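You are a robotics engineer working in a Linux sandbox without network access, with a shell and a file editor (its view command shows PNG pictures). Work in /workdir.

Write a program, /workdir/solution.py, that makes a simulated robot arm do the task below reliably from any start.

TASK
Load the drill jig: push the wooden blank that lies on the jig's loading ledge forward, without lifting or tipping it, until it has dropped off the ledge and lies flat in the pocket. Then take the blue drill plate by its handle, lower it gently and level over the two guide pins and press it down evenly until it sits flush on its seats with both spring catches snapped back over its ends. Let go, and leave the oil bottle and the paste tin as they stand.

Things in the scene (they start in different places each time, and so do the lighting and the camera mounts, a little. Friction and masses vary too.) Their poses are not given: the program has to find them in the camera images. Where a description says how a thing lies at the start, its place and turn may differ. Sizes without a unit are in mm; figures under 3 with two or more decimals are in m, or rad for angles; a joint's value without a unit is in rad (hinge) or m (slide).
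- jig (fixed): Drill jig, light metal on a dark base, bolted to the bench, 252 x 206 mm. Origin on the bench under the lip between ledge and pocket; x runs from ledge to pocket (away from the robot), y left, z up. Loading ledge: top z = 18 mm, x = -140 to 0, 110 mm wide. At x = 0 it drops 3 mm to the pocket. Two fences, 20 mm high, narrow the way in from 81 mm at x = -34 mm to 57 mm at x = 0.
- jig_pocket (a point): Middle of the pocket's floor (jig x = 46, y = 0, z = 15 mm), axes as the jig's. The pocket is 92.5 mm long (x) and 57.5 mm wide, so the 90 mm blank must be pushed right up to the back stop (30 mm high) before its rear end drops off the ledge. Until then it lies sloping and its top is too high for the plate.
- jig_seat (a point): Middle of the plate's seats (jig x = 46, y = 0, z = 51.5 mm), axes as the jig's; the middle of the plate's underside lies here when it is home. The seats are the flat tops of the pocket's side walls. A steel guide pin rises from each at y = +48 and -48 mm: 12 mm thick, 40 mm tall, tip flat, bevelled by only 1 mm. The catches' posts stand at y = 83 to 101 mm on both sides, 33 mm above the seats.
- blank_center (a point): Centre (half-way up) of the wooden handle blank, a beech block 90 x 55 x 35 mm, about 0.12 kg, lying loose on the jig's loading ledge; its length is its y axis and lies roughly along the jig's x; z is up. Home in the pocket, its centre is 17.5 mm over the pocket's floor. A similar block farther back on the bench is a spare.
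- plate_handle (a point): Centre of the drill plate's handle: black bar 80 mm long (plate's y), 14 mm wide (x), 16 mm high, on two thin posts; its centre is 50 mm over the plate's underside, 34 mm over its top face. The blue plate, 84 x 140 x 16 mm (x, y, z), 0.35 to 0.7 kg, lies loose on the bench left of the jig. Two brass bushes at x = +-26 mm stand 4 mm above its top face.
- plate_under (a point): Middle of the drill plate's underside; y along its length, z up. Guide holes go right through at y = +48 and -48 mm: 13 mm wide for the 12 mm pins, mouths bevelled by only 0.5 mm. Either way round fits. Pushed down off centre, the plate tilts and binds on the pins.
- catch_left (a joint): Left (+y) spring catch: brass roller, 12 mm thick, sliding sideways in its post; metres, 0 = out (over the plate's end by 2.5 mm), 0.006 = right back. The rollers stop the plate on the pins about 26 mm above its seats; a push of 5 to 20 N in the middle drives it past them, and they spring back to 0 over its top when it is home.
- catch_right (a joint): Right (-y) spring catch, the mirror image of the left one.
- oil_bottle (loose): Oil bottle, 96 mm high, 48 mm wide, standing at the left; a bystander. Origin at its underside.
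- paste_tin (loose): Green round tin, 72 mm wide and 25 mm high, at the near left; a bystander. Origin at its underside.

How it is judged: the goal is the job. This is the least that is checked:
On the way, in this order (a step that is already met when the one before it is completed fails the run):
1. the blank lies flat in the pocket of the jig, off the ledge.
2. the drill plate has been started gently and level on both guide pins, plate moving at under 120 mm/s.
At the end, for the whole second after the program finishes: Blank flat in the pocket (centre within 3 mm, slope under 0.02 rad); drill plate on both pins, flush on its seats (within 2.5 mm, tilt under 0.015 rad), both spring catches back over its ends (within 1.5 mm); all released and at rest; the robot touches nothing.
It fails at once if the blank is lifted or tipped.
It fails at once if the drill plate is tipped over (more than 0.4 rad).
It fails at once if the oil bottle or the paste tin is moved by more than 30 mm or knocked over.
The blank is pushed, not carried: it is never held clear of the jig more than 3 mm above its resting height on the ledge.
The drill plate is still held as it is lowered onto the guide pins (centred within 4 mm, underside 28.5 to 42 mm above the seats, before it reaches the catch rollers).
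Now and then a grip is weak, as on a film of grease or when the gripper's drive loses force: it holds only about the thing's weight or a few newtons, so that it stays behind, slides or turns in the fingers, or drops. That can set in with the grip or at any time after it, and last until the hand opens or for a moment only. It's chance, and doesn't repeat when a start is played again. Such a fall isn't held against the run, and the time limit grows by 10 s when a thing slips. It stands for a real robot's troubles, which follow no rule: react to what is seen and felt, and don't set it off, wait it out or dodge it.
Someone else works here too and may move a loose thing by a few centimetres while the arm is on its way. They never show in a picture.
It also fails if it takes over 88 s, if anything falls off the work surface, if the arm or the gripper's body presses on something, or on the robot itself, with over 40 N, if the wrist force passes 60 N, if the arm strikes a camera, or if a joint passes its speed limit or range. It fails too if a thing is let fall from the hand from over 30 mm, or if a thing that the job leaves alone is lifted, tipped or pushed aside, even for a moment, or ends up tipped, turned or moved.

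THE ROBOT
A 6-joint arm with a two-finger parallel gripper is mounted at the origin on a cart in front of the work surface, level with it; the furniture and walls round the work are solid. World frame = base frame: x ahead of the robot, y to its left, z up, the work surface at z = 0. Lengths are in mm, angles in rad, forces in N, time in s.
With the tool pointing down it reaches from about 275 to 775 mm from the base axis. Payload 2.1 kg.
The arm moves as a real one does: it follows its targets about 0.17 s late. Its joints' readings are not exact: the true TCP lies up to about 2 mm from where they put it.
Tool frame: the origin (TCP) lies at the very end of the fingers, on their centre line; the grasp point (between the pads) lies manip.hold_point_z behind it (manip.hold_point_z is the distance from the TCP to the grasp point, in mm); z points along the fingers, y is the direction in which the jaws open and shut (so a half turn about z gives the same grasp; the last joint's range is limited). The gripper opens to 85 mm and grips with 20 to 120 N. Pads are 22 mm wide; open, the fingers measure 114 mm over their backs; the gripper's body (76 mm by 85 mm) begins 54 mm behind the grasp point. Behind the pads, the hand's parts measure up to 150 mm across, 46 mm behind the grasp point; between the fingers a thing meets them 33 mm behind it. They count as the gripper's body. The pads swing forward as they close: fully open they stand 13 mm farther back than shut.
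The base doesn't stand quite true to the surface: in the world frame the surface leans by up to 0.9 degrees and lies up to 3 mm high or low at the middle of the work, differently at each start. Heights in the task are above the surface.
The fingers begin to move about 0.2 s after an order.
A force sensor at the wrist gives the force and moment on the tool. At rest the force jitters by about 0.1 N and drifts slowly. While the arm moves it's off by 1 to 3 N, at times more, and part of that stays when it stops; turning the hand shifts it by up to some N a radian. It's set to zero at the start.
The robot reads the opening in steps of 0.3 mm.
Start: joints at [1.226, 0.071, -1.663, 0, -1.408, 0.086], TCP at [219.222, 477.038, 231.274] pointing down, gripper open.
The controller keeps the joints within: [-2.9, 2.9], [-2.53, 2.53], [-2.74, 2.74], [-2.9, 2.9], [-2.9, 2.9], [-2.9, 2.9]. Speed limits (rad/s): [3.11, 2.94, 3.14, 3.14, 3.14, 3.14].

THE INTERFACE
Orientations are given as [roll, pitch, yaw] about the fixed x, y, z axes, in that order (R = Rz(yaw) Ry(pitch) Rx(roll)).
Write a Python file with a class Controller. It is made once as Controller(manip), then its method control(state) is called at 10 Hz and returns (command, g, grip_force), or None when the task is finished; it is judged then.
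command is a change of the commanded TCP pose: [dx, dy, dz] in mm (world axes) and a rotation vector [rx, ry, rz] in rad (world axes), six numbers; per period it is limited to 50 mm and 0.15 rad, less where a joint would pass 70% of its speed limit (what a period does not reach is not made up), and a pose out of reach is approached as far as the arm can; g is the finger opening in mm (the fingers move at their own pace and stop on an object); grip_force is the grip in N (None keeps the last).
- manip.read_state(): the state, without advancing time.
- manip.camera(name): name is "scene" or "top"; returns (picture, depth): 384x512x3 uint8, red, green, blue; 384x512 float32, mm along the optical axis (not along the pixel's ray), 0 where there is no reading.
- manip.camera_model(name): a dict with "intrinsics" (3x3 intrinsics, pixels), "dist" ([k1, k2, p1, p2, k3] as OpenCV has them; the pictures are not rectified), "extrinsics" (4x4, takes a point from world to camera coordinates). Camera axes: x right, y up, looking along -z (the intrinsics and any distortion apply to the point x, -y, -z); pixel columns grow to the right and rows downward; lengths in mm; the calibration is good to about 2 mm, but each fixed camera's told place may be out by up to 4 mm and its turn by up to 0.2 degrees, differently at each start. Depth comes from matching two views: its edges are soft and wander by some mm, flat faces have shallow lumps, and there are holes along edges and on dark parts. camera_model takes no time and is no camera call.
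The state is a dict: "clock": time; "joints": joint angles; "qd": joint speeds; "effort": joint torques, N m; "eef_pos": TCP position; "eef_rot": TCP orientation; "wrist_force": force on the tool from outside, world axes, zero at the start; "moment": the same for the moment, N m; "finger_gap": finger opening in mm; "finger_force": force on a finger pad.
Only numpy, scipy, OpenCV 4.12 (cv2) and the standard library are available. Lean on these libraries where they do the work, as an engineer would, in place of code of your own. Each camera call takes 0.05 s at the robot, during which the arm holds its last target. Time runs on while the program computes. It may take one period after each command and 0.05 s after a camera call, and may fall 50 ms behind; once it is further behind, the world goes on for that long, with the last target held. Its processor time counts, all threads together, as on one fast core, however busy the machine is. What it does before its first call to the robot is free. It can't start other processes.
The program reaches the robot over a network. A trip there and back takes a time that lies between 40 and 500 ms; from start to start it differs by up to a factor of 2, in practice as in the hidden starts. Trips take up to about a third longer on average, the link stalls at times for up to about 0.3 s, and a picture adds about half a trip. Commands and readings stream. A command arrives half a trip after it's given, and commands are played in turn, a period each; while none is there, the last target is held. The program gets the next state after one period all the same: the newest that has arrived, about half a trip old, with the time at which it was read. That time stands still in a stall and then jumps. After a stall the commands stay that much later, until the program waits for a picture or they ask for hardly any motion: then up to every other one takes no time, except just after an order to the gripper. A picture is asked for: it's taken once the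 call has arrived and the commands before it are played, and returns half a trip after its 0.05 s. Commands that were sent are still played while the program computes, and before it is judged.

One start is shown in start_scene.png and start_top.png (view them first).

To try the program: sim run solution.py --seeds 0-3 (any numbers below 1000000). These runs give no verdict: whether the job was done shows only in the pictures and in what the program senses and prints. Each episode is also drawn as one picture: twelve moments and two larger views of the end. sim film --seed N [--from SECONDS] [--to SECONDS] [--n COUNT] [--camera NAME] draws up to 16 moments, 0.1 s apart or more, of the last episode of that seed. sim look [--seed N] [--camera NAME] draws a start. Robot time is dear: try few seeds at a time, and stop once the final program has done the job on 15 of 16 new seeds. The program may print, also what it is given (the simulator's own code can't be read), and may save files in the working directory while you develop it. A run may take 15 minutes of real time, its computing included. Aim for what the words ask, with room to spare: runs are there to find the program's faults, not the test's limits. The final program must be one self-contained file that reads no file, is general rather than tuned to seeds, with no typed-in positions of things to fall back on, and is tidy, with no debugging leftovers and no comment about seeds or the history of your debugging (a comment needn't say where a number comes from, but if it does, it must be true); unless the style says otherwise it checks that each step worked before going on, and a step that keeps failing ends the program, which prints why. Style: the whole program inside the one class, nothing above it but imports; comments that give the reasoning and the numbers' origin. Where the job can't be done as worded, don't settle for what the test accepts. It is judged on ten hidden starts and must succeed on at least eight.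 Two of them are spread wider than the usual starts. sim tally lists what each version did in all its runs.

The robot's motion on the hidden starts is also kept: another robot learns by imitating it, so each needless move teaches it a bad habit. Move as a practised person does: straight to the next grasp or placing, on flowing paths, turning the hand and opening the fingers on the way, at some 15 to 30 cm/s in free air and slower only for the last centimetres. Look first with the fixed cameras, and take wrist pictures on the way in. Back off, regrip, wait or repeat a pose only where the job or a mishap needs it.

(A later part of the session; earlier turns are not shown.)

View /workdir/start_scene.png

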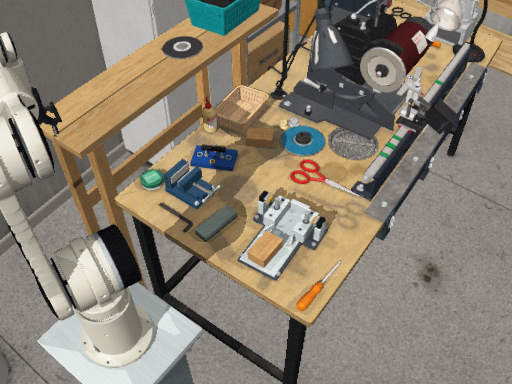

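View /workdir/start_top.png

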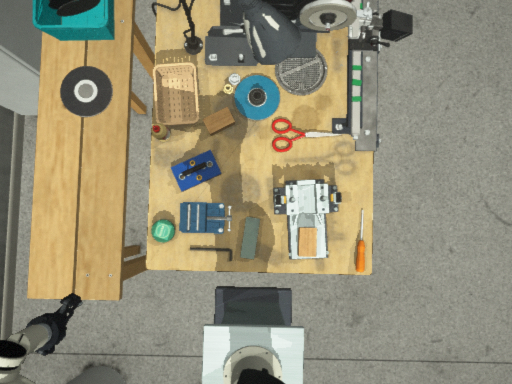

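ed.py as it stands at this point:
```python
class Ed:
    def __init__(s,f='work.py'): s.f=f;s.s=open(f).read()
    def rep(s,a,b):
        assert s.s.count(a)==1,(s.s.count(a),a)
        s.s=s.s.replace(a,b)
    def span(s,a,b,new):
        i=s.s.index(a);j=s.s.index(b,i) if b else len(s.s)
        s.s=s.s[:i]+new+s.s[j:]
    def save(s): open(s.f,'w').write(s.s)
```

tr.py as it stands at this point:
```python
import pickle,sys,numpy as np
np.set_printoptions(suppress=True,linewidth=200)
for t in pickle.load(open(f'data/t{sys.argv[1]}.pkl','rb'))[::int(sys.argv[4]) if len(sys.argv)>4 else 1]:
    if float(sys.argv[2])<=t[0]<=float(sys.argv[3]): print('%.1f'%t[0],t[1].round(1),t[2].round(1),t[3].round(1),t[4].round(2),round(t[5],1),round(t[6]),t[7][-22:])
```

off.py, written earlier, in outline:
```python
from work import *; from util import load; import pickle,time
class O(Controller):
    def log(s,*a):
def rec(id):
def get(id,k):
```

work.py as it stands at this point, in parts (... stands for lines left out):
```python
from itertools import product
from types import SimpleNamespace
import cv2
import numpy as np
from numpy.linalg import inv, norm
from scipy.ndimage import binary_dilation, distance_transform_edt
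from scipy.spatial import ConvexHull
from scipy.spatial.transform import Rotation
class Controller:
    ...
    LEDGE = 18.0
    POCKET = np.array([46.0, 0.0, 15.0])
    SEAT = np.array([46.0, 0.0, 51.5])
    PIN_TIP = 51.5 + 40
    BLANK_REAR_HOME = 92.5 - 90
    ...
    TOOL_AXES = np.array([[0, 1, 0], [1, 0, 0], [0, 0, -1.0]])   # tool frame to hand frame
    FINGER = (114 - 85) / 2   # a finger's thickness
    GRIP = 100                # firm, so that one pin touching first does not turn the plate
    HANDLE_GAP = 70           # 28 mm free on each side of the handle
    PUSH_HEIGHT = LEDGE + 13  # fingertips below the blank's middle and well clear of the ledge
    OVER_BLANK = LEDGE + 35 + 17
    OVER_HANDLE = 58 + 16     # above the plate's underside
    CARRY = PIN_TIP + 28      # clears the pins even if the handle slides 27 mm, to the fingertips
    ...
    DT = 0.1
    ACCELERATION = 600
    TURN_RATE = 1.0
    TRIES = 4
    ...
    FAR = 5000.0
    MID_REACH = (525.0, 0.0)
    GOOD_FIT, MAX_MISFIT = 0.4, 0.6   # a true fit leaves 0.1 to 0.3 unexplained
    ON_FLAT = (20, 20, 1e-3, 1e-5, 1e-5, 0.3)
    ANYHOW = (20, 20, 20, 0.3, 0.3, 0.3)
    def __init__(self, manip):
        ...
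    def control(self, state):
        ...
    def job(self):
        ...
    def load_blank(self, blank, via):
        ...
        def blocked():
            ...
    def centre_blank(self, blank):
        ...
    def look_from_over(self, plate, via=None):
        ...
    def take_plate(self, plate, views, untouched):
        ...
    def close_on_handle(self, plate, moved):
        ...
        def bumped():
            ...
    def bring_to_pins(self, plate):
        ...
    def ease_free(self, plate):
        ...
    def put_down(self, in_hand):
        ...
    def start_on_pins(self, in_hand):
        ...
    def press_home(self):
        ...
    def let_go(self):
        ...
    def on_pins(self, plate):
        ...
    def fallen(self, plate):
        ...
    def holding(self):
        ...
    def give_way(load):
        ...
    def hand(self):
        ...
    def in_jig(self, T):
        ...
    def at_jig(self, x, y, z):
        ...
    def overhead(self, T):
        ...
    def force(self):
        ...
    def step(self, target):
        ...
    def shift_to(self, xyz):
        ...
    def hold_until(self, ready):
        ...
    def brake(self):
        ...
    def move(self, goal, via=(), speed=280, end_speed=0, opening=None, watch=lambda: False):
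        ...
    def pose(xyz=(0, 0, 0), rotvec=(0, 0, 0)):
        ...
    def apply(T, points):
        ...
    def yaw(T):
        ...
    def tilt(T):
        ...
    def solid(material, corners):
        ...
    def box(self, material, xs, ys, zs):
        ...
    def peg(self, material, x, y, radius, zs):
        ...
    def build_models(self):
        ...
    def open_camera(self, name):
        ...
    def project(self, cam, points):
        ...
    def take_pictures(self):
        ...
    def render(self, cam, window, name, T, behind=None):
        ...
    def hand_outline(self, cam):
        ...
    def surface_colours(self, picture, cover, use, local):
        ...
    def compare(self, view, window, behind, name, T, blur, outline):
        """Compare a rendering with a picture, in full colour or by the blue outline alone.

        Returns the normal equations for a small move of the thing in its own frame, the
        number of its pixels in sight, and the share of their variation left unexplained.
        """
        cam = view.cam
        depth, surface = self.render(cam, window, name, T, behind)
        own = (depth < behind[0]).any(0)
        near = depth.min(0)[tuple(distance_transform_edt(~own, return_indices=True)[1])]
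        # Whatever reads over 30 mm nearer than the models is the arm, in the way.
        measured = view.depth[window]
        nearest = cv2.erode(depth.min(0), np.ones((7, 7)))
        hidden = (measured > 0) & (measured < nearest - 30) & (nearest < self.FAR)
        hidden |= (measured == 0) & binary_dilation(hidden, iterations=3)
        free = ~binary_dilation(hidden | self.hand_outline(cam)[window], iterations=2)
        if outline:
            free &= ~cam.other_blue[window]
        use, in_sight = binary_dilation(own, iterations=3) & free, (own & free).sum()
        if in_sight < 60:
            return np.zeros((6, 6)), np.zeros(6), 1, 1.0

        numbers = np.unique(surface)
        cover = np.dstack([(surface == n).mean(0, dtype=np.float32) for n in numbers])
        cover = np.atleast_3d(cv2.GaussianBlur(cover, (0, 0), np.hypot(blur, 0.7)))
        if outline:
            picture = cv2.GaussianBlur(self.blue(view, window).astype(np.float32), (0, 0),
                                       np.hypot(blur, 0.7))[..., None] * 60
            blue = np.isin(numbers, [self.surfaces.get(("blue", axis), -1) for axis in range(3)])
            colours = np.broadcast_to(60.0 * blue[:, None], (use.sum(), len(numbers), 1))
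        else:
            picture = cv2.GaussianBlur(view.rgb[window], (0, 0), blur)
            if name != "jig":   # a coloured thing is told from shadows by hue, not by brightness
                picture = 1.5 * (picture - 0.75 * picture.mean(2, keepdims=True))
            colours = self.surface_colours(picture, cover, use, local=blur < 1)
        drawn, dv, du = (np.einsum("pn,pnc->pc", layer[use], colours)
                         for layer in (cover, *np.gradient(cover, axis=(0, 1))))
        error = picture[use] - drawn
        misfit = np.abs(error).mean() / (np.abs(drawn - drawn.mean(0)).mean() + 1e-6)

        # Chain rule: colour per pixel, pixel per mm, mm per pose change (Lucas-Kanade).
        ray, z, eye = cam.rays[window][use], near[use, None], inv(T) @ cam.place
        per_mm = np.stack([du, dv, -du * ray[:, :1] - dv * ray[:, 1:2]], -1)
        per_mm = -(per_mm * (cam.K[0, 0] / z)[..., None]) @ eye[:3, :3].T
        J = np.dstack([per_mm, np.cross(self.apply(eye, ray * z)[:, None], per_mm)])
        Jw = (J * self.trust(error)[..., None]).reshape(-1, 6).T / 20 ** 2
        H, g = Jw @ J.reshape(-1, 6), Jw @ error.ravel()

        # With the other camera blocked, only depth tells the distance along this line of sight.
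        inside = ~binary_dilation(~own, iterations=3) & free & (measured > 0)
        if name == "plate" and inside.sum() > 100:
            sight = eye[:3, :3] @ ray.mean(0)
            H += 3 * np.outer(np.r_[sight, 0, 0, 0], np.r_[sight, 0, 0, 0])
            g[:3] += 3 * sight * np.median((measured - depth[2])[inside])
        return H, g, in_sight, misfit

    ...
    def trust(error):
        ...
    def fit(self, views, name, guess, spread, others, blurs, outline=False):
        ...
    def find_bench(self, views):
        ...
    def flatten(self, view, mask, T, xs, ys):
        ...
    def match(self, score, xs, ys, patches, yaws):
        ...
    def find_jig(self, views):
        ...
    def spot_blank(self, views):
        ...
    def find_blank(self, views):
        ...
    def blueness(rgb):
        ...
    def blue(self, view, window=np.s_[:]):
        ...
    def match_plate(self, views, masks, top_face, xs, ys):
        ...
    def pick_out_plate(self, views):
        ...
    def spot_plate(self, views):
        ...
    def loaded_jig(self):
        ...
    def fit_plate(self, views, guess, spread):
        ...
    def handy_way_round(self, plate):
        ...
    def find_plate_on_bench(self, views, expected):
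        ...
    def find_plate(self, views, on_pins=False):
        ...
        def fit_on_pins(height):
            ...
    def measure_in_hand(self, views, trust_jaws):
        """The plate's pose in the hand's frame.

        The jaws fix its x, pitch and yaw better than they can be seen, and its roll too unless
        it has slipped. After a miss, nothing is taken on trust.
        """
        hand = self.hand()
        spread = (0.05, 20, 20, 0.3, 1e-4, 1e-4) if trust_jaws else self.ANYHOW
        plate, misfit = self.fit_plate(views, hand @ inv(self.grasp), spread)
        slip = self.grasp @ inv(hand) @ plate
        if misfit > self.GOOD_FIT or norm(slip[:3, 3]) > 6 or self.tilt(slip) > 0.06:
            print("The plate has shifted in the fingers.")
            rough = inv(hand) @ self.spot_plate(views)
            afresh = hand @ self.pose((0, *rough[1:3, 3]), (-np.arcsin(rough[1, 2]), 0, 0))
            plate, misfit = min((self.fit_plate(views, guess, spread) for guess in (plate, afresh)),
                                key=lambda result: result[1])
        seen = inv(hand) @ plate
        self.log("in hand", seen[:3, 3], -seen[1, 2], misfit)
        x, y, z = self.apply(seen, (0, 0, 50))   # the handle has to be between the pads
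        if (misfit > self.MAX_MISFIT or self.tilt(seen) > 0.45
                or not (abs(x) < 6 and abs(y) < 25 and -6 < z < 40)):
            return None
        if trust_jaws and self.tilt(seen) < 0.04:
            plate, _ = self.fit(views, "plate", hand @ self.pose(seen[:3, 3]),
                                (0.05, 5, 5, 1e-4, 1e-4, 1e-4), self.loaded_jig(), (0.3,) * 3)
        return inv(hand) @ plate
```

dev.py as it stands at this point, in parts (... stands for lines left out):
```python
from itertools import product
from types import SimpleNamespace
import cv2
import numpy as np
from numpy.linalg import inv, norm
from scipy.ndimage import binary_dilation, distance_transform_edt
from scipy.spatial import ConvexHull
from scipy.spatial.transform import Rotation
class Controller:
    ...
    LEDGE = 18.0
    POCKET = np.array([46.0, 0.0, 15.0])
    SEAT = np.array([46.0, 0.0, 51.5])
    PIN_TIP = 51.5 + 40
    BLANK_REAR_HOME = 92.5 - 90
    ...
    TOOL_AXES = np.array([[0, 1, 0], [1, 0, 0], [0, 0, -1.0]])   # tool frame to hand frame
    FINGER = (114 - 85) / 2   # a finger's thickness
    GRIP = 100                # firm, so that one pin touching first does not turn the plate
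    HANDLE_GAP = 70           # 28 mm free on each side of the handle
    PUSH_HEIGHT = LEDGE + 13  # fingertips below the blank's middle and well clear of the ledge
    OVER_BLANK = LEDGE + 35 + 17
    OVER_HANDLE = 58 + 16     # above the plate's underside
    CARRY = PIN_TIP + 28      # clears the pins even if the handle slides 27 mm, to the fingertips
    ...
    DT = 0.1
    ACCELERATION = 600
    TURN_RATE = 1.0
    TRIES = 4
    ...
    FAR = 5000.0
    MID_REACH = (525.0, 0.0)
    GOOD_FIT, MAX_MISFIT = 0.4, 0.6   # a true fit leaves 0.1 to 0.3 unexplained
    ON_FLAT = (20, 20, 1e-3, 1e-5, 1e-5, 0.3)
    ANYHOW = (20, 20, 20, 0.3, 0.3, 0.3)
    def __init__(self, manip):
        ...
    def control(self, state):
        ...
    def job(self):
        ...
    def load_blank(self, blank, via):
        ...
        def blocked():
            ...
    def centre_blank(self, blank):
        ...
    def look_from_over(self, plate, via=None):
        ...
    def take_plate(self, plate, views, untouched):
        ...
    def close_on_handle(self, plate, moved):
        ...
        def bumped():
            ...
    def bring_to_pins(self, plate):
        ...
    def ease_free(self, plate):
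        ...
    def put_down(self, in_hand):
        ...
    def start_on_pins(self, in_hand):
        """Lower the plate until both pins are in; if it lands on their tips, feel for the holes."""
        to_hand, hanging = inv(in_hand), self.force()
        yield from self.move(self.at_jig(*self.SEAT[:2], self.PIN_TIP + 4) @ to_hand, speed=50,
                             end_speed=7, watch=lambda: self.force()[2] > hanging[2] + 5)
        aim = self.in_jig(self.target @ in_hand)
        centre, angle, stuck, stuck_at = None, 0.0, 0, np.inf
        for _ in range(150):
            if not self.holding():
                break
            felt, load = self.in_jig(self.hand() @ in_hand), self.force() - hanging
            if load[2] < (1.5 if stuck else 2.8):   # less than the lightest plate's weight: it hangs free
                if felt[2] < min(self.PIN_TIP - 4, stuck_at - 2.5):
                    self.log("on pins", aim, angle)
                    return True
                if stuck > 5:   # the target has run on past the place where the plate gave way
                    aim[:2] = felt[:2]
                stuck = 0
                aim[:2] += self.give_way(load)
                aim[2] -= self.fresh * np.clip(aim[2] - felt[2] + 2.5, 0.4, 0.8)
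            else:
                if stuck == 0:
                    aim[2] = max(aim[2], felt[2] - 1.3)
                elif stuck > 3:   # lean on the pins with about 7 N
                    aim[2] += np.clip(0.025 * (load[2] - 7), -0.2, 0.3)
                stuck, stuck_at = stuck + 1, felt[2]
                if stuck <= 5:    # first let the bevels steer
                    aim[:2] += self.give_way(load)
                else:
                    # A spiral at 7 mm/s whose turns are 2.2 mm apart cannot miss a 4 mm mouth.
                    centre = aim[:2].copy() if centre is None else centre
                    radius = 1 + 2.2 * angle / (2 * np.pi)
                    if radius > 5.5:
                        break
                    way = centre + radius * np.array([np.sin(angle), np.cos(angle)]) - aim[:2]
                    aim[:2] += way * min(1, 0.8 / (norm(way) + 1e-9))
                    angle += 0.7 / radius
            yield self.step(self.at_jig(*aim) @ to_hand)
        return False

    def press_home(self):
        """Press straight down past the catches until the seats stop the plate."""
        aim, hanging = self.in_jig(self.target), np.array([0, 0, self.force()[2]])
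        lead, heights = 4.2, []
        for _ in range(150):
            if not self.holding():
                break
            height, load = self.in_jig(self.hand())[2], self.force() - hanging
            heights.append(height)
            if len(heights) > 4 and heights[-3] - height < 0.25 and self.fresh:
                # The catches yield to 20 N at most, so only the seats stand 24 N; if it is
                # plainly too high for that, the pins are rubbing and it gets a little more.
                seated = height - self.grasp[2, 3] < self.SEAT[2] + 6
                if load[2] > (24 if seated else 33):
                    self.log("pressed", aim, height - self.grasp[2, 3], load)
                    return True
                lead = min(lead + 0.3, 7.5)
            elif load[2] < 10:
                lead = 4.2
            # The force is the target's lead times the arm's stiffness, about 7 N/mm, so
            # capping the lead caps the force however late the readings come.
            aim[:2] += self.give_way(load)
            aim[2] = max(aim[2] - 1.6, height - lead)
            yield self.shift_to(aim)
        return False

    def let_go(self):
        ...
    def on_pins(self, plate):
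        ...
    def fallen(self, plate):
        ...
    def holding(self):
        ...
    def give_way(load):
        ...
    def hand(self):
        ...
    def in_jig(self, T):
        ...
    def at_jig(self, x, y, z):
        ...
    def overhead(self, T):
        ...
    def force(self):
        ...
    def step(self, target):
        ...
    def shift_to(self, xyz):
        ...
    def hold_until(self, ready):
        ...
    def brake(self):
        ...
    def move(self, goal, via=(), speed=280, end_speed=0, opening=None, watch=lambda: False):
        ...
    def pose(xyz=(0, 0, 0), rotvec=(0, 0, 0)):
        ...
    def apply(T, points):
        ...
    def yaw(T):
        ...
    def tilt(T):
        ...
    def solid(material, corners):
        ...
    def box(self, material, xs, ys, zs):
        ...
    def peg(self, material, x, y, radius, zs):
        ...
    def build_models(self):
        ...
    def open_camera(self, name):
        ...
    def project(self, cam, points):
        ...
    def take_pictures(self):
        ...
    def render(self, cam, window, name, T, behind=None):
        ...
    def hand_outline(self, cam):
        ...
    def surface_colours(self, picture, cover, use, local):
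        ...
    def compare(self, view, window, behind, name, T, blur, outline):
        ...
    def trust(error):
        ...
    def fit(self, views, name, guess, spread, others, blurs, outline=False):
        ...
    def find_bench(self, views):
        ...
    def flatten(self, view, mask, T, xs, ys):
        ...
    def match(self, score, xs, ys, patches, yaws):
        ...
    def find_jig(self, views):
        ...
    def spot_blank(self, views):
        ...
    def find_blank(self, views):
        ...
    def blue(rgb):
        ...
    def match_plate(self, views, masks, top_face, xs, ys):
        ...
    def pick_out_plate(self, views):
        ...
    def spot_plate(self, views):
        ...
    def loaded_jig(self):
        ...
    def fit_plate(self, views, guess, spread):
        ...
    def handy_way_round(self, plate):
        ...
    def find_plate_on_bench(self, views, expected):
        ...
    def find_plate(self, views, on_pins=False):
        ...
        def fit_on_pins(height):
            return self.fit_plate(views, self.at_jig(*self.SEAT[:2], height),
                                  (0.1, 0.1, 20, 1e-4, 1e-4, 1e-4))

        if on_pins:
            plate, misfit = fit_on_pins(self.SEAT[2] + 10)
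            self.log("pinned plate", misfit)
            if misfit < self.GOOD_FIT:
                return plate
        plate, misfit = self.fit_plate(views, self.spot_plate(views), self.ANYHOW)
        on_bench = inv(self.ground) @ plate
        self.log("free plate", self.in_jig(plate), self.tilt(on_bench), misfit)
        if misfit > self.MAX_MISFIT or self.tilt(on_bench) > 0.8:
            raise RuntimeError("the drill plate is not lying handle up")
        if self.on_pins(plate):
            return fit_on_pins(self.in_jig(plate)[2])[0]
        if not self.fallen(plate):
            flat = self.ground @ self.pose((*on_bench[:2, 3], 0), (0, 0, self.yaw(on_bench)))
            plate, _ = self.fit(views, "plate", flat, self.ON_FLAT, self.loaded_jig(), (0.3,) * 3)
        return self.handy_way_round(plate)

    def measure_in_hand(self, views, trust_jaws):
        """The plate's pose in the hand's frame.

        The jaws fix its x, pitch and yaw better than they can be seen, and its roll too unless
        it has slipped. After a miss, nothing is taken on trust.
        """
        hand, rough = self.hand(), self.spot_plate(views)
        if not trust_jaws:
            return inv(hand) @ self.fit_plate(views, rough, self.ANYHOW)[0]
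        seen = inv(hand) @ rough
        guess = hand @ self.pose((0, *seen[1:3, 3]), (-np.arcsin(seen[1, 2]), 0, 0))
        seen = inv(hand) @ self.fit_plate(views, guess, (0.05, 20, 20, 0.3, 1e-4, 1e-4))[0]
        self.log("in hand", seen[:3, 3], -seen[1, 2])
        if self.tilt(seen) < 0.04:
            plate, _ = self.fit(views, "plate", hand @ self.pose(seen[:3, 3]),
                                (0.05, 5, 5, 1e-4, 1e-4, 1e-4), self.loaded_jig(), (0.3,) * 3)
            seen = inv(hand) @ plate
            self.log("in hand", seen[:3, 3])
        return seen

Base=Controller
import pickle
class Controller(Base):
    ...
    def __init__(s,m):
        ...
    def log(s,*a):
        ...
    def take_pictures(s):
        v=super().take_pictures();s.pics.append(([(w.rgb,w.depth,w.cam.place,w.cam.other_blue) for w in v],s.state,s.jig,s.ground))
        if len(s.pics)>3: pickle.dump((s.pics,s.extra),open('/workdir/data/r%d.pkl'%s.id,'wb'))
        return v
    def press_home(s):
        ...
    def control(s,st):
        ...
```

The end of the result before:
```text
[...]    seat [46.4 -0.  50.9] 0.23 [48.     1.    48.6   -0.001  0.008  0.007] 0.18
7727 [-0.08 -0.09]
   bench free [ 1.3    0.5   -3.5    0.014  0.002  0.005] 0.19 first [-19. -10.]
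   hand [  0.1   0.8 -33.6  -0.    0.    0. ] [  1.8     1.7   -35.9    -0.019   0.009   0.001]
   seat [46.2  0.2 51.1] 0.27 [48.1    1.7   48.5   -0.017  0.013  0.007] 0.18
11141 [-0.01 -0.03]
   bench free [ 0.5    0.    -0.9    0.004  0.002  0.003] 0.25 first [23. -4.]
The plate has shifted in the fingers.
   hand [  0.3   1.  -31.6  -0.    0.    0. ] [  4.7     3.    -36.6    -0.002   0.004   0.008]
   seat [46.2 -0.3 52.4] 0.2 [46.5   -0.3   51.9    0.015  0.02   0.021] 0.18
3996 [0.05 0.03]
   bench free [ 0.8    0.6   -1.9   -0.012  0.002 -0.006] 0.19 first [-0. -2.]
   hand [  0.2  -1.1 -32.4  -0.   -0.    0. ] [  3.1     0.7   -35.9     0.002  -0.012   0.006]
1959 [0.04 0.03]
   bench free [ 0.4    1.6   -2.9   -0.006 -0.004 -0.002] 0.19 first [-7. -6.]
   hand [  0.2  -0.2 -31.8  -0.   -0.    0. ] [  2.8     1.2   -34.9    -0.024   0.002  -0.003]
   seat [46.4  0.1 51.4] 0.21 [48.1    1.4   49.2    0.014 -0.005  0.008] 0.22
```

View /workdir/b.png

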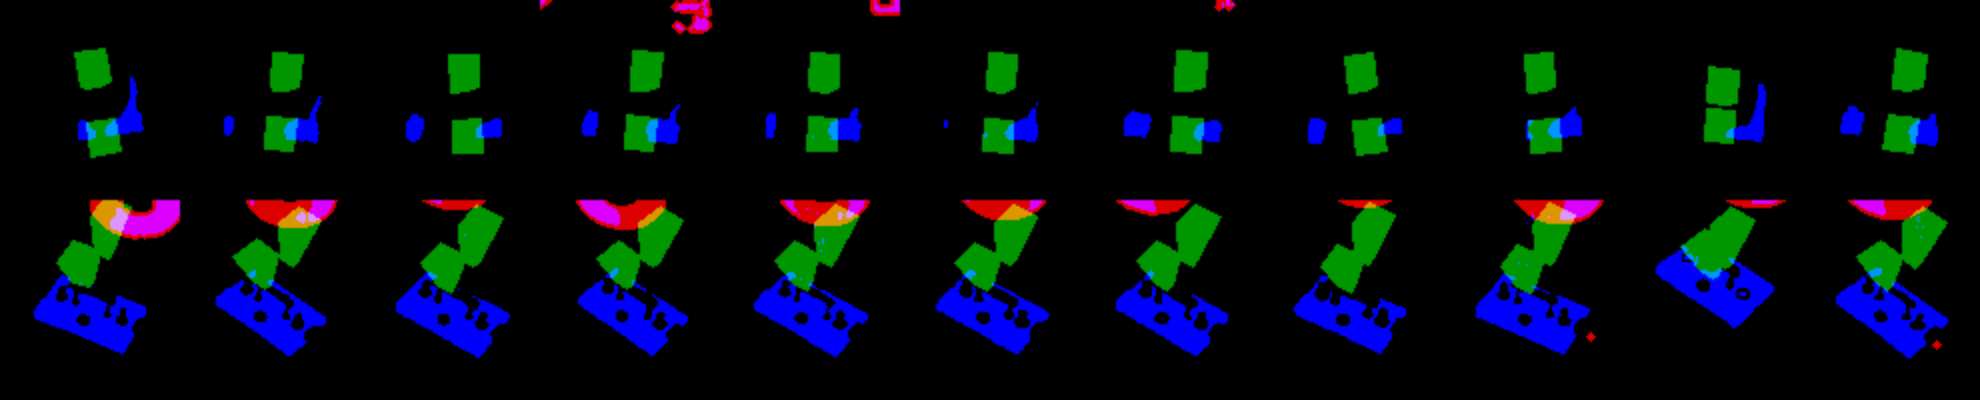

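```bash
cd /workdir; python3 - <<'E'
from ed import *
e=Ed()
e.rep('if name == "plate" and inside.sum()','if outline and inside.sum()')
e.rep("# With the other camera blocked, only depth tells the distance along this line of sight.","# With the other camera blocked, an outline can drift along the line of sight. Depth is\n        # good to a few mm only, but that is enough to stop it.")
e.rep('''        seen = inv(hand) @ plate
        self.log("in hand"''','''        seen = inv(hand) @ plate
        # The handle is midway between the jaws, which fixes the range from the scene camera.
        handle = self.apply(seen, (0, 0, 50))
        sight = handle - (inv(hand) @ self.cams[1].place)[:3, 3]
        seen[:3, 3] -= sight * handle[0] / sight[0]
        self.log("in hand"''')
e.rep("x, y, z = self.apply(seen, (0, 0, 50))","_, y, z = self.apply(seen, (0, 0, 50))")
e.rep('''        if (misfit > self.MAX_MISFIT or self.tilt(seen) > 0.45
                or not (abs(x) < 6 and abs(y) < 25 and -6 < z < 40)):''','''        if misfit > self.MAX_MISFIT or self.tilt(seen) > 0.45 or abs(y) > 25 or not -6 < z < 40:''')
e.rep('''self.loaded_jig(), (0.3,) * 3)
        return inv(hand) @ plate
''','''self.loaded_jig(), (0.3,) * 3)
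            seen = inv(hand) @ plate
        return seen
''')
e.rep("After a miss, nothing is taken on trust.","After a miss, all three turns are measured.")
e.rep("self.tilt(slip) > 0.06:\n            print(\"The plate has shifted in the fingers.\")\n","self.tilt(slip) > 0.06:\n            # It has slipped, perhaps by more than the fit can follow: try a fresh start too.\n")
e.save()
E
cat > fault.txt <<'E'

Dev=Controller
class Controller(Dev):
    def __init__(s,m):
        super().__init__(m);s.mode=MODES.get(s.id,'');s.done=set();print('mode',s.mode)
    def once(s,k):
        if k in s.mode and k not in s.done: s.done.add(k);return True
    def measure_in_hand(s,v,t):
        T=super().measure_in_hand(v,t)
        return s.pose((2.2,-2.4,0))@T if s.once('misaim') else T
    def load_blank(s,b,via):
        if s.once('stray'):
            x,y,_=s.in_jig(b);T=s.at_jig(x+3,y-55,31)
            yield from s.move(T,via+[s.apply(T,(0,0,100))],opening=0)
            yield from s.move(s.at_jig(x+3,-20,31),speed=30)
            yield from s.move(s.at_jig(x+3,-30,31));via=[s.overhead(s.target)]
        return (yield from super().load_blank(b,via))
    def start_on_pins(s,ih):
        if s.once('ontips'):   # leave it askew on the pin tips
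            T=s.at_jig(52,9,97)@s.pose(rotvec=(0,0,.2))@inv(ih)
            yield from s.move(T,speed=50);s.opening=45
            yield from s.hold_until(lambda:False);return False
        r=yield from super().start_on_pins(ih)
        if s.once('onpins'):
            s.opening=45
            yield from s.hold_until(lambda:not s.holding());return False
        return r
E
(cat work.py devtail.txt fault.txt; echo "MODES={7727:'misaim stray',3996:'onpins',9178:'ontips'}") > dev.py; sim run dev.py --seeds 8,10,5
```

```text
seed 8: ran (43.56 s, 2.09 s of it while the program computed)
  peaks (forces smoothed over 0.04 s; joint_speed as a share of its limit): {'wrist_N': 36.32, 'joint_speed': 0.29}; upsets: ['plate was moved 16 mm at 18.2 s']
  printed:
    id 7727
    mode misaim stray
    0.4 jig [ 534.5 -163.3    2.2] 0.088 0.109
    0.4 jig [ 540.3 -163.6    2.2] 0.086 0.11
    7.6 blank score 0.548
    7.6 blank [-83.6  -1.1  18. ] [-85.5  16.4  18. ] 0.035
    The blank has moved.
    8.4 blank [-85.5  16.4  18. ] [-85.9  16.8  18. ] 0.022
    12.4 blank [-85.9  -0.   18. ] [-86.2   2.4  18. ] 0.012
    16.6 stop -1.338 [-5.3  0.8  3. ]
    19.2 blank after [46.6  0.5 15. ]
    19.2 bench plate 0.2
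    19.2 plate [173.1 306.2   0. ] [17.2 10.1 -0. ] 0.037 0.0
    23.4 in hand [ -0.    0.8 -33.6] -0.02 0.269
    The holes missed the pins.
    33.5 in hand [  0.5   0.8 -34.5] -0.007 0.162
    36.5 on pins [46.   0.  85.5] 0.0
    40.6 pressed [45.5  0.1 80.3] 53.14 [-10.3   6.4  27.5]
    42.0 pinned plate 0.262
    42.0 plate after [46.1 -0.  51.4] 0.0
    Done: the blank is in the pocket and the plate is on its seats.
seed 10: ran (37.99 s, 1.75 s of it while the program computed)
  peaks (forces smoothed over 0.04 s; joint_speed as a share of its limit): {'wrist_N': 33.71, 'joint_speed': 0.29}
  printed:
    id 3996
    mode onpins
    0.3 jig [ 513.4 -119.8    0.8] -0.104 0.116
    0.3 jig [ 517.1 -118.3    0.8] -0.109 0.101
    4.2 blank [-86.   -3.9  18. ] [-86.5  -3.8  18. ] 0.088
    8.6 stop -1.675 [-7.2  1.1  5.3]
    11.1 blank after [47.1 -0.7 15. ]
    11.1 bench plate 0.202
    11.1 plate [118.7 320.5  -0. ] [ 0.2  2.1 -0. ] -0.032 0.0
    15.0 in hand [ -0.   -1.7 -31.9] -0.011 0.173
    17.4 on pins [46.   0.  85.3] 0.0
    The plate slipped out of the fingers.
    18.8 free plate [40.1 -4.4 59.6] 0.009 0.161
    18.8 plate after [40.1 -4.4 59.6] 0.009
    The plate is not home: taking it again.
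    19.9 free plate [40.9 -3.5 58.3] 0.018 0.137
    19.9 plate [46.2 -0.1 50.7] [ 5.6  4.6 -8.8] -0.007 0.009
    28.4 in hand [ -0.   -1.1 -29.6] -0.01 0.215
    30.9 on pins [46.   0.  85.4] 0.0
    34.9 pressed [45.4  0.9 78.3] 51.194 [-10.1  -0.1  29.1]
    36.4 pinned plate 0.188
    36.4 plate after [46.3 -0.  52.6] 0.0
    Done: the blank is in the pocket and the plate is on its seats.
seed 5: ran (35.73 s, 1.88 s of it while the program computed)
  peaks (forces smoothed over 0.04 s; joint_speed as a share of its limit): {'wrist_N': 34.08, 'joint_speed': 0.54}
  printed:
    id 9178
    mode ontips
    0.3 jig [ 563.1 -127.7    1.6] -0.064 0.127
    0.3 jig [ 563.  -129.8    1.6] -0.065 0.127
    4.2 blank [-88.9  -1.1  18. ] [-89.9  -0.6  18. ] -0.111
    8.8 stop 1.77 [-9.6  1.8  6.2]
    11.0 blank after [46.2  0.3 15. ]
    11.0 bench plate 0.309
    11.0 plate [ 61.3 264.7   0. ] [ 2.7  2.2 -0. ] 0.018 0.0
    14.5 in hand [ -0.    1.  -33.4] -0.025 0.214
    The plate slipped out of the fingers.
    18.2 free plate [155.6  13.4   6.4] 0.259 0.246
    18.2 plate after [155.6  13.4   6.4] 0.259
    The plate is not home: taking it again.
    19.8 free plate [146.4   7.6  17.1] 0.261 0.22
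    19.8 plate [146.4   7.6  17.1] [-11.   -3.6   9.2] -0.009 0.011
    20.7 free plate [146.5   7.6  17. ] 0.261 0.213
    20.7 plate [146.5   7.6  17. ] [ 0.2 -0.  -0.1] 0.002 0.001
    26.7 in hand [ -0.   -1.2 -30. ] -0.035 0.236
    29.5 on pins [45.5 -0.1 85.2] 0.0
    32.8 pressed [44.7  0.7 78.4] 51.321 [-9.1 -0.1 29.5]
    34.2 pinned plate 0.249
    34.2 plate after [46.1  0.3 51. ] 0.0
    Done: the blank is in the pocket and the plate is on its seats.
seed 5 drawn, picture: /workdir/pics/film_25_5.png
seed 8 drawn, picture: /workdir/pics/film_25_8.png
seed 10 drawn, picture: /workdir/pics/film_25_10.png
3 run
```

```bash
cd /workdir; python3 tr.py 7727 25.2 32.6 | cut -c1-88; cat > v2.py <<'E'
from off import *
c.quiet=True;cols=[]
for id,k in ((3996,4),(3996,5),(9178,4),(9178,5)):
    v=get(id,k);p=c.spot_plate(v);R=inv(c.jig);print(id,k,six(R@p))
    for i in range(2): p,m=c.fit(v,'plate',p,c.ANYHOW,c.loaded_jig(),(3,3,2,1,1),True);print('   o',six(R@p),m)
    for i in range(4): p,m=c.fit(v,'plate',p,c.ANYHOW,c.loaded_jig(),(.3,)*6);print('   c',six(R@p),m)
    col=[]
    for w in v:
      u,vv=c.project(w.cam,p[:3,3])[0].astype(int);win=np.s_[vv-45:vv+35,u-40:u+40]
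      de=c.render(w.cam,win,'plate',p,c.render(w.cam,win,'jig',c.jig))[0][2]
      col+=[w.rgb[win][...,::-1],cv2.applyColorMap(np.clip((w.depth[win]-de)*4+128,0,255).astype('uint8'),cv2.COLORMAP_TURBO)]
    cols.append(np.vstack(col))
cv2.imwrite('b.png',cv2.resize(np.hstack(cols).clip(0,255).astype('uint8'),None,fx=4,fy=4))
E
python3 v2.py
```

View /workdir/b.png

```text
25.2 [ 43.8   1.8 122.4] [ 43.9   1.9 124.9] [ 0.8  0.2 -3.9] [0.01 0.01 0.01] 12.1 98 _
25.3 [ 43.8   1.8 123.2] [ 43.9   1.9 124.5] [ 0.2  0.6 -0.3] [0.01 0.14 0.  ] 12.1 98 _
25.4 [ 43.8   1.8 123.2] [ 44.1   1.9 124.4] [-0.3  0.1  2.8] [-0.02  0.25  0.01] 12.1 9
25.5 [ 43.7   1.8 123.2] [ 44.2   1.8 124.3] [-2.   0.5  7.3] [-0.01  0.52  0.01] 12.1 9
25.6 [ 43.7   1.8 123.2] [ 44.2   1.8 124.3] [-2.   0.6  7.3] [-0.03  0.53  0.01] 12.1 9
25.7 [ 43.6   1.8 123.3] [ 44.2   1.8 124.3] [-2.1  0.6  7.4] [-0.02  0.53  0.01] 12.1 9
25.8 [ 43.6   2.6 123.4] [ 44.2   1.8 124.3] [-1.9  0.6  7.6] [-0.02  0.52  0.01] 12.1 9
25.9 [ 44.4   2.7 123.5] [ 44.2   1.8 124.3] [-2.   0.6  7.3] [-0.03  0.52  0.01] 12.1 9
26.0 [ 45.    2.2 123.6] [ 44.2   1.8 124.3] [-1.9  0.6  7.8] [-0.04  0.5   0.01] 12.1 9
26.1 [ 45.2   1.5 123.8] [ 44.2   1.8 124.3] [-1.8 -0.   8.4] [-0.1   0.49  0.01] 12.1 9
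26.2 [ 45.1   0.8 123.9] [ 44.4   2.2 124.3] [-0.6 -2.4  8.7] [-0.53  0.12  0.  ] 12.1 9
26.3 [ 44.7   0.2 124. ] [ 44.5   2.4 124.3] [-0.7 -1.6  7.1] [-0.46  0.24  0.01] 12.1 9
26.4 [ 44.   -0.2 124.1] [ 44.7   2.5 124.3] [-1.2  0.2  6.4] [-0.06  0.44  0.01] 12.1 9
26.5 [ 43.3  -0.4 124.2] [ 45.    2.4 124.3] [-1.2  0.8  5.6] [0.   0.41 0.02] 12.1 99 _
26.6 [ 42.6  -0.2 124.2] [ 45.4   2.2 124.3] [-0.4  1.6  4.5] [0.17 0.29 0.01] 12.1 99 _
26.7 [ 42.    0.1 124.1] [ 45.4   1.7 124.2] [ 1.3 -1.1 -1.5] [-0.18 -0.18  0.01] 12.1 9
26.8 [ 41.5   0.6 124. ] [ 44.9   0.9 124. ] [ 0.9  0.6 -2.3] [ 0.18 -0.04 -0.  ] 12.1 9
26.9 [ 41.1   1.2 123.9] [ 44.5   0.2 123.9] [ 1.5  0.6 -0.9] [ 0.28 -0.26  0.  ] 12.1 9
27.0 [ 44.    0.2 123.1] [ 43.9   0.1 124. ] [ 4.5  0.5 -3. ] [ 0.35 -0.91  0.17] 12.1 9
27.1 [ 44.1   0.2 122.3] [ 43.4   0.3 124.2] [ 6.8  0.  -5. ] [ 0.23 -1.37  0.3 ] 12.1 9
27.2 [ 44.1   0.2 123.1] [ 42.3   0.5 124.5] [ 1.2  0.4 -1. ] [-0.1  -0.15 -0.01] 12.1 9
27.3 [ 44.1   0.2 123.1] [ 41.5   0.7 124.5] [1.6 0.3 0.2] [-0.1  -0.21  0.  ] 12.1 98 _
27.4 [ 44.1   0.2 123.1] [ 41.5   0.7 124.5] [-1.3  1.4  3.2] [0.02 0.33 0.02] 12.1 99 _
27.5 [ 44.1   0.2 123.1] [ 43.    0.1 124.3] [-1.6  1.2 10. ] [0.06 0.5  0.03] 12.1 100 
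27.6 [ 44.    0.2 123.3] [ 43.8  -0.1 124.2] [-1.8  0.6  9.1] [0.01 0.49 0.04] 12.1 100 
27.7 [ 43.3   0.6 123.4] [ 43.9  -0.2 124.2] [-1.3  0.3  7. ] [-0.02  0.36  0.04] 12.1 9
27.8 [ 42.7   1.1 123.5] [ 43.9  -0.2 124.3] [-1.2  0.3  6.4] [-0.    0.36  0.05] 12.1 9
27.9 [ 42.3   1.8 123.6] [ 43.9  -0.2 124.3] [-1.2  0.3  6.5] [-0.    0.37  0.04] 12.1 9
28.0 [ 42.1   2.5 123.7] [ 43.9  -0.2 124.3] [-1.3 -0.1  6.5] [-0.07  0.38  0.06] 12.1 9
28.1 [ 42.1   3.3 123.7] [ 43.7  -0.1 124.3] [ 1.2 -1.5  4.5] [-0.3  -0.27  0.01] 12.1 9
28.2 [ 42.5   4.1 123.8] [ 43.3   0.5 124.3] [ 1.5 -1.8  4.9] [-0.3  -0.37 -0.01] 12.1 9
28.3 [ 43.1   4.6 123.8] [ 42.7   1.4 124.4] [ 1.5 -1.8  4.7] [-0.33 -0.3  -0.01] 12.1 9
28.4 [ 43.8   4.9 123.9] [ 42.4   2.3 124.4] [ 0.9 -1.8  5.3] [-0.4  -0.21 -0.  ] 12.1 9
28.5 [ 44.6   4.9 123.9] [ 42.4   3.1 124.4] [ 0.4 -1.8  4.9] [-0.43 -0.03 -0.  ] 12.1 9
28.6 [ 45.4   4.7 124. ] [ 42.6   3.7 124.4] [-0.5 -1.9  6. ] [-0.44  0.07 -0.01] 12.1 9
28.7 [ 46.1   4.2 124. ] [ 42.8   4.3 124.5] [-0.7 -1.9  4.2] [-0.35  0.12  0.  ] 12.1 9
28.8 [ 46.6   3.7 124.1] [ 43.3   4.7 124.5] [-1.3 -0.7  4. ] [-0.24  0.29 -0.01] 12.1 9
28.9 [ 47.    3.1 124.1] [ 44.3   4.9 124.4] [-1.   0.1  4.6] [-0.1   0.38 -0.  ] 12.1 9
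29.0 [ 47.3   2.4 124.2] [ 45.2   4.7 124.4] [-0.9  0.3  4.7] [-0.02  0.39 -0.  ] 12.1 9
29.1 [ 47.4   1.7 124.2] [ 46.    4.5 124.4] [-1.5  0.3  4.8] [-0.05  0.41 -0.01] 12.1 9
29.2 [ 47.4   1.  124.2] [ 46.7   4.4 124.4] [-1.6  0.4  4.5] [ 0.02  0.4  -0.01] 12.1 9
29.3 [ 47.3   0.3 124.3] [ 47.2   3.9 124.4] [-0.3  1.7  3.9] [ 0.15  0.25 -0.01] 12.1 9
29.4 [ 47.   -0.3 124.3] [ 47.5   3.1 124.4] [0.  1.4 2.7] [ 0.18  0.1  -0.  ] 12.1 99 _
29.5 [ 46.6  -0.9 124.2] [ 47.6   2.3 124.4] [0.5 1.6 1.7] [0.15 0.02 0.  ] 12.1 99 _on_
29.6 [ 46.1  -1.4 124.2] [ 47.5   1.5 124.4] [0.5 0.7 0.7] [ 0.11 -0.02  0.02] 12.1 98 _
29.7 [ 45.6  -1.9 124.1] [ 47.2   0.7 124.3] [ 0.9  0.7 -0.9] [-0.01 -0.02  0.02] 12.1 9
29.8 [ 45.   -2.2 124. ] [ 46.9   0.  124.3] [ 0.5  0.6 -1.1] [ 0.03 -0.01  0.02] 12.1 9
29.9 [ 44.3  -2.4 123.9] [ 46.7  -0.6 124.3] [0.3 1.1 1.3] [ 0.12 -0.02  0.02] 12.1 98 _
30.0 [ 43.6  -2.5 123.9] [ 46.5  -1.2 124.4] [0.9 0.4 0.1] [ 0.08 -0.06  0.01] 12.1 98 _
30.1 [ 42.9  -2.5 123.8] [ 45.9  -1.6 124.4] [1.3 0.3 1.3] [ 0.02 -0.16 -0.  ] 12.1 98 _
30.2 [ 42.2  -2.4 123.8] [ 45.2  -2.  124.4] [ 1.3 -0.   0.9] [-0.   -0.19 -0.  ] 12.1 9
30.3 [ 41.5  -2.2 123.8] [ 44.5  -2.2 124.4] [1.2 0.3 1.5] [-0.01 -0.22  0.01] 12.1 99 _
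30.4 [ 40.9  -1.8 123.7] [ 43.9  -2.3 124.4] [1.8 0.4 1.8] [-0.03 -0.26 -0.  ] 12.1 99 _
30.5 [ 40.3  -1.4 123.7] [ 43.2  -2.3 124.5] [1.9 0.1 2. ] [-0.04 -0.29 -0.  ] 12.1 99 _
30.6 [ 39.8  -0.9 123.7] [ 42.5  -2.2 124.4] [ 2.3 -0.4  2.8] [-0.08 -0.35  0.  ] 12.1 9
30.7 [ 39.4  -0.3 123.7] [ 41.9  -2.1 124.4] [ 2.4 -0.4  2.9] [-0.11 -0.39 -0.  ] 12.1 9
30.8 [ 39.1   0.3 123.7] [ 41.2  -1.9 124.4] [ 2.5 -0.2  3.6] [-0.12 -0.44 -0.  ] 12.1 9
30.9 [ 38.9   1.  123.8] [ 40.6  -1.7 124.4] [ 2.5 -0.5  4.7] [-0.13 -0.49  0.01] 12.1 9
31.0 [ 38.8   1.7 123.8] [ 40.1  -1.4 124.4] [ 2.  -1.2  5.1] [-0.26 -0.44 -0.01] 12.1 9
31.1 [ 38.8   2.4 123.9] [ 39.6  -0.8 124.4] [ 2.  -1.7  5.2] [-0.32 -0.37 -0.01] 12.1 9
31.2 [ 38.9   3.1 123.9] [ 39.2  -0.2 124.4] [ 1.4 -1.9  5.4] [-0.34 -0.33  0.  ] 12.1 9
31.3 [ 39.1   3.8 124. ] [ 38.9   0.4 124.4] [ 1.4 -2.5  4.9] [-0.36 -0.27 -0.01] 12.1 9
31.4 [ 39.3   4.4 124. ] [ 38.7   1.1 124.5] [ 1.  -2.5  4.7] [-0.39 -0.22 -0.01] 12.1 9
31.5 [ 39.7   5.  124.1] [ 38.6   1.8 124.5] [ 1.3 -2.1  5. ] [-0.4  -0.13 -0.01] 12.1 9
31.6 [ 40.2   5.6 124.1] [ 38.7   2.6 124.5] [ 0.7 -1.6  4.9] [-0.4  -0.05 -0.01] 12.1 9
31.7 [ 40.7   6.  124.2] [ 38.9   3.3 124.5] [ 0.3 -1.9  5.1] [-0.39  0.02 -0.01] 12.1 9
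31.8 [ 41.3   6.4 124.2] [ 39.1   4.1 124.5] [ 0.2 -1.8  5. ] [-0.41  0.05 -0.01] 12.1 9
31.9 [ 41.9   6.8 124.3] [ 39.4   4.7 124.5] [-0.1 -2.1  4.7] [-0.4   0.05 -0.  ] 12.1 9
32.0 [ 42.6   7.  124.3] [ 39.6   5.3 124.5] [ 0.1 -2.   3.8] [-0.37  0.06 -0.  ] 12.1 9
32.1 [ 43.2   7.1 124.3] [ 40.1   5.9 124.5] [-0.6 -0.8  1.5] [-0.23  0.15 -0.  ] 12.1 9
32.2 [ 43.9   7.2 124.2] [ 40.8   6.4 124.5] [-0.4 -0.8  1.7] [-0.18  0.21 -0.01] 12.1 9
32.3 [ 44.6   7.1 124.2] [ 41.6   6.8 124.5] [-0.1 -0.5  1.3] [-0.18  0.21 -0.01] 12.1 9
32.4 [ 44.5   6.  130.1] [ 42.4   7.1 124.5] [-0.7 -0.8  0.8] [-0.16  0.21 -0.01] 12.1 9
32.5 [ 44.3   4.9 136. ] [ 43.2   7.3 124.5] [-0.9 -0.1  0.3] [-0.13  0.21 -0.  ] 12.1 9
3996 4 [41.2   -4.4   51.3   -0.052 -0.138 -0.013]
   o [46.9    1.7   48.7   -0.014  0.033  0.013] 0.16078573967853788
   o [47.     1.6   48.8   -0.009  0.034  0.012] 0.15278674015083543
   c [39.7   -4.7   60.2    0.004  0.009  0.007] 0.14321201713950282
   c [39.1   -5.1   60.9    0.01   0.007  0.01 ] 0.14515505182891456
   c [39.6   -4.8   60.2    0.012  0.006  0.012] 0.1532304158444477
   c [39.8   -4.6   59.9    0.013  0.006  0.012] 0.1526298326824552
3996 5 [42.8   -3.    50.9   -0.003 -0.137 -0.013]
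   o [47.4    2.8   47.7    0.004  0.016  0.023] 0.13705506938006434
   o [47.4    2.7   48.     0.008  0.014  0.018] 0.13373336604827574
   c [40.8   -3.6   58.5    0.018  0.005  0.019] 0.1150055437945513
   c [39.3   -4.8   60.6    0.023  0.006  0.019] 0.12228870395687443
   c [39.1   -5.    60.9    0.025  0.006  0.02 ] 0.12298089156326723
   c [39.6   -4.6   60.3    0.025  0.006  0.02 ] 0.1324207830626488
9178 4 [140.4     5.1    17.7     0.18    0.18    0.102]
   o [147.9     9.8    16.3     0.159   0.201   0.022] 0.2443397952665571
   o [148.8    10.1    15.8     0.165   0.24    0.028] 0.2124124165932971
   c [154.6    13.      7.4     0.14    0.236   0.027] 0.14209015965337823
   c [155.6    13.4     6.1     0.138   0.232   0.025] 0.14314235308641032
   c [156.1    13.7     5.5     0.139   0.231   0.024] 0.14399818399851358
   c [156.4    13.8     5.2     0.138   0.23    0.024] 0.14430777478276377
9178 5 [141.7     6.9    17.      0.141   0.229   0.023]
   o [147.2     8.2    16.      0.158   0.22    0.015] 0.2185150495243066
   o [147.4     8.3    16.      0.149   0.247   0.022] 0.20209684343401438
   c [146.3     7.6    17.3     0.131   0.233   0.014] 0.12805357163166348
   c [146.2     7.6    17.3     0.129   0.229   0.013] 0.1284845356252837
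   c [146.2     7.6    17.3     0.129   0.227   0.012] 0.1289225357794548
   c [146.2     7.6    17.3     0.13    0.227   0.012] 0.12933573113597696
```

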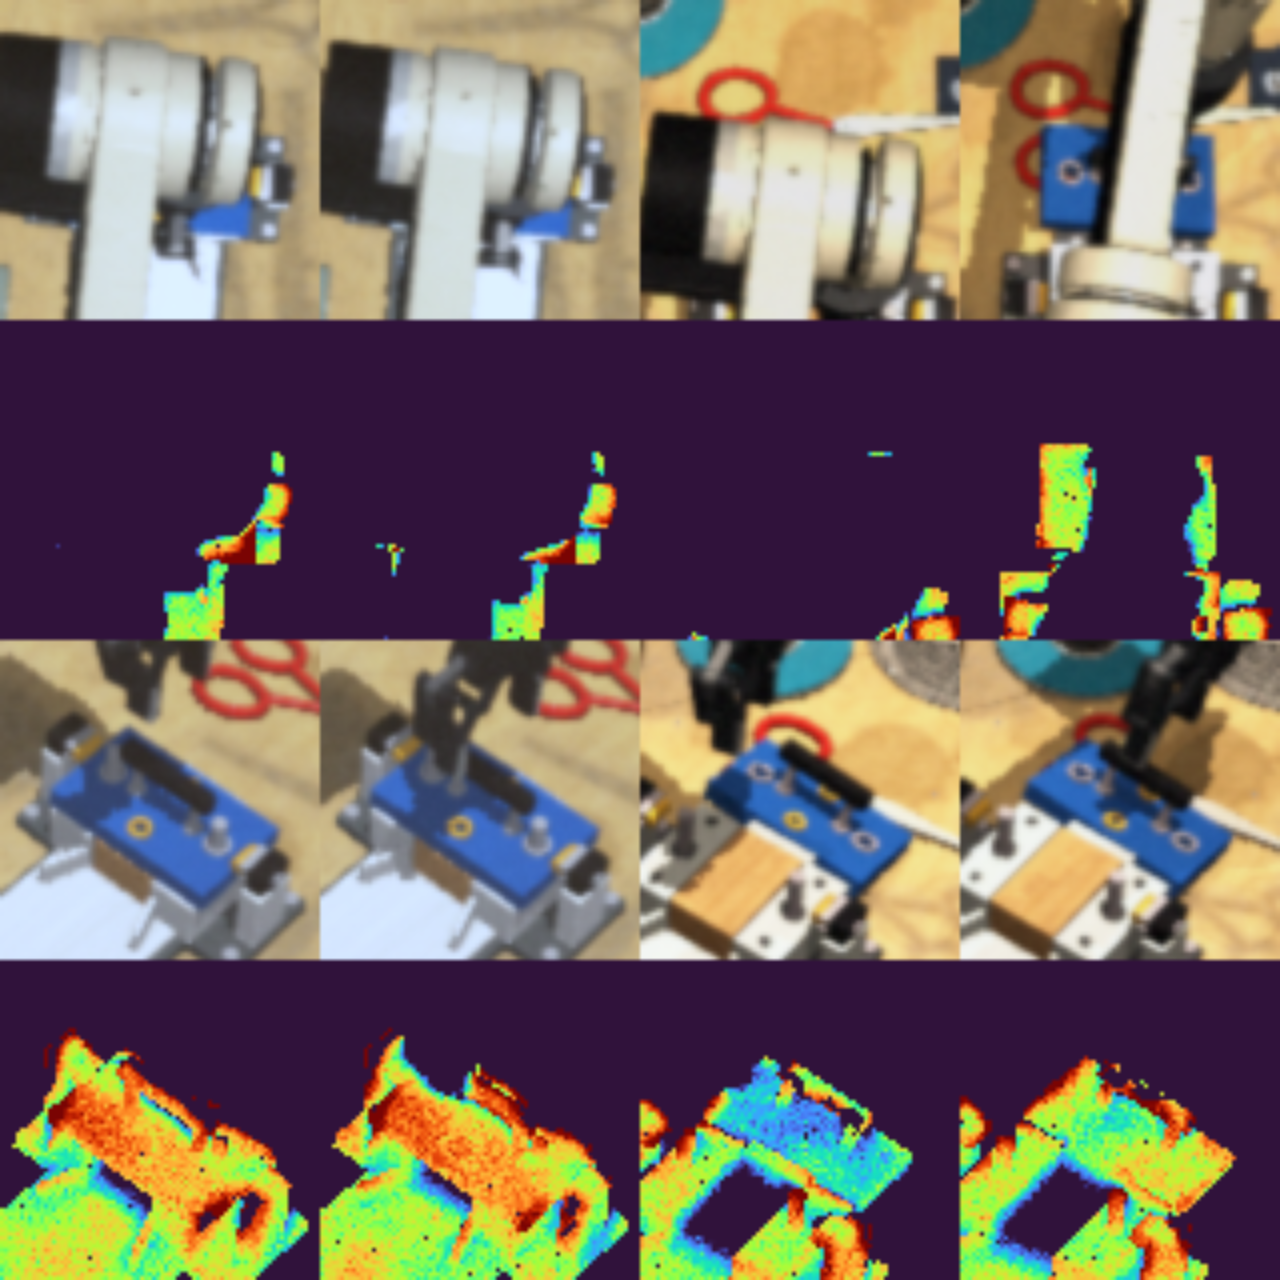

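```bash
cd /workdir; python3 - <<'E'
from ed import *
e=Ed()
e.span("        # With the other camera blocked","        return H, g",'''        # With the other camera blocked, a fit can drift along the line of sight. Depth is
        # good to a few mm only, but that is enough to stop it.
        inside = ~binary_dilation(~own, iterations=3) & free & (measured > 0)
        if name == "plate" and inside.sum() > 100:
            sight = np.r_[eye[:3, :3] @ ray.mean(0), 0, 0, 0]
            H = H + np.outer(sight, sight)
            g = g + sight * np.median((measured - depth[2])[inside])
''')
e.span("        centre, angle, stuck, stuck_at","    def press_home",'''        centre, angle, stuck, stuck_at = aim[:2].copy(), 0.0, 0, np.inf
        for _ in range(150):
            if not self.holding():
                break
            felt, load = self.in_jig(self.hand() @ in_hand), self.force() - hanging
            free = load[2] < 2.8   # less than the lightest plate's weight: it still hangs
            # Fingers may slide down the handle, so height alone proves nothing. The pins are in
            # if it hangs free below their tips, if they hold it sideways, or if the fingertips
            # are lower than the top of a plate that rests on them.
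            if ((free and felt[2] < min(self.PIN_TIP - 4, stuck_at - 2))
                    or (felt[2] < self.PIN_TIP - 6 and norm(load[:2]) > 12)
                    or self.in_jig(self.hand())[2] < self.PIN_TIP + 16 - 5):
                self.log("on pins", aim, angle)
                return True
            if felt[2] < stuck_at - 0.45:   # it is going down
                if stuck > 6:               # the spiral has run on past where it gave way
                    aim[:2] = felt[:2]
                stuck, stuck_at = 0, stuck_at if free else felt[2]
            else:
                stuck += 1
            if free and not stuck:
                aim[2] -= self.fresh * np.clip(aim[2] - felt[2] + 2.5, 0.4, 0.8)
            else:
                aim[2] = felt[2] - 1.5      # about 15 N, and enough travel to sink into the bevels
            if stuck <= 6:                  # first let the bevels steer
                aim[:2] += self.give_way(load)
            else:
                # A spiral at 5 mm/s, its turns 2 mm apart: half the width of the holes' mouths.
                radius = 1.5 + 2 * angle / (2 * np.pi)
                if radius > 5.5:
                    break
                way = centre + radius * np.array([np.sin(angle), np.cos(angle)]) - aim[:2]
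                aim[:2] += way * min(1, 0.7 / (norm(way) + 1e-9))
                angle += 0.5 / radius
            yield self.step(self.at_jig(*aim) @ to_hand)
        return False

''')
e.save()
e=Ed('fault.txt')
e.rep("    def load_blank",'''    def close_on_handle(s,p,moved):
        if s.once('turned'): p=p@s.pose((0,3,58),(.17,0,0))@s.pose((0,0,-50))
        return (yield from super().close_on_handle(p,moved))
    def press_home(s):
        if s.once('slide'): s.opening=15
        return (yield from super().press_home())
    def load_blank''')
e.save()
E
(cat work.py devtail.txt fault.txt; echo "MODES={7727:'misaim slide',18126:'turned misaim'}") > dev.py; sim run dev.py --seeds 8,2
```

```text
seed 8: ran (29.97 s, 1.02 s of it while the program computed)
  peaks (forces smoothed over 0.04 s; joint_speed as a share of its limit): {'wrist_N': 38.52, 'joint_speed': 0.31}; upsets: ['plate was moved 16 mm at 10.4 s']
  printed:
    id 7727
    mode misaim slide
    0.4 jig [ 534.5 -163.3    2.2] 0.088 0.109
    0.4 jig [ 540.3 -163.6    2.2] 0.086 0.11
    4.6 blank [-83.6  -1.1  18. ] [-84.4  -1.   18. ] -0.025
    8.8 stop -1.154 [-9.1  1.2  6. ]
    11.5 blank after [46.6  0.7 15. ]
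    11.5 bench plate 0.186
    11.5 plate [173.3 306.2   0. ] [17.6 10.1 -0. ] 0.036 0.0
    15.6 in hand [ -0.    0.8 -33.6] -0.022 0.246
    20.1 on pins [48.3 -0.4 85.1] 3.08
    27.0 pressed [45.7  1.5 60.3] 33.431 [-6.4  5.3 31.2]
    28.5 pinned plate 0.241
    28.5 plate after [46.   0.1 50.3] 0.0
    Done: the blank is in the pocket and the plate is on its seats.
seed 2: ran (27.93 s, 1.69 s of it while the program computed)
  peaks (forces smoothed over 0.04 s; joint_speed as a share of its limit): {'wrist_N': 40.96, 'joint_speed': 0.27}; upsets: ['plate was moved 19 mm at 9.6 s']
  printed:
    id 18126
    mode turned misaim
    0.4 jig [ 566.1 -125.6   -0.9] -0.123 0.182
    0.4 jig [ 560.8 -122.6   -0.9] -0.123 0.187
    4.2 blank [-85.5   3.1  18. ] [-85.9   3.7  18. ] -0.114
    8.5 stop -0.816 [-5.4 -1.6  3. ]
    10.7 blank after [46.9  0.1 15. ]
    10.7 bench plate 0.143
    10.7 plate [ 83.8 231.1   0. ] [ 17.5 -10.4  -0. ] 0.005 0.0
    16.6 in hand [ -0.  -12.2 -39.3] -0.182 0.195
    20.5 on pins [47.2 -1.1 85.4] 0.333
    24.8 pressed [44.9  5.8 87.6] 61.394 [-10.6   0.9  36.2]
    26.4 pinned plate 0.207
    26.4 plate after [46.2  0.2 51.6] 0.0
    Done: the blank is in the pocket and the plate is on its seats.
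seed 2 drawn, picture: /workdir/pics/film_27_2.png
seed 8 drawn, picture: /workdir/pics/film_27_8.png
2 run
```

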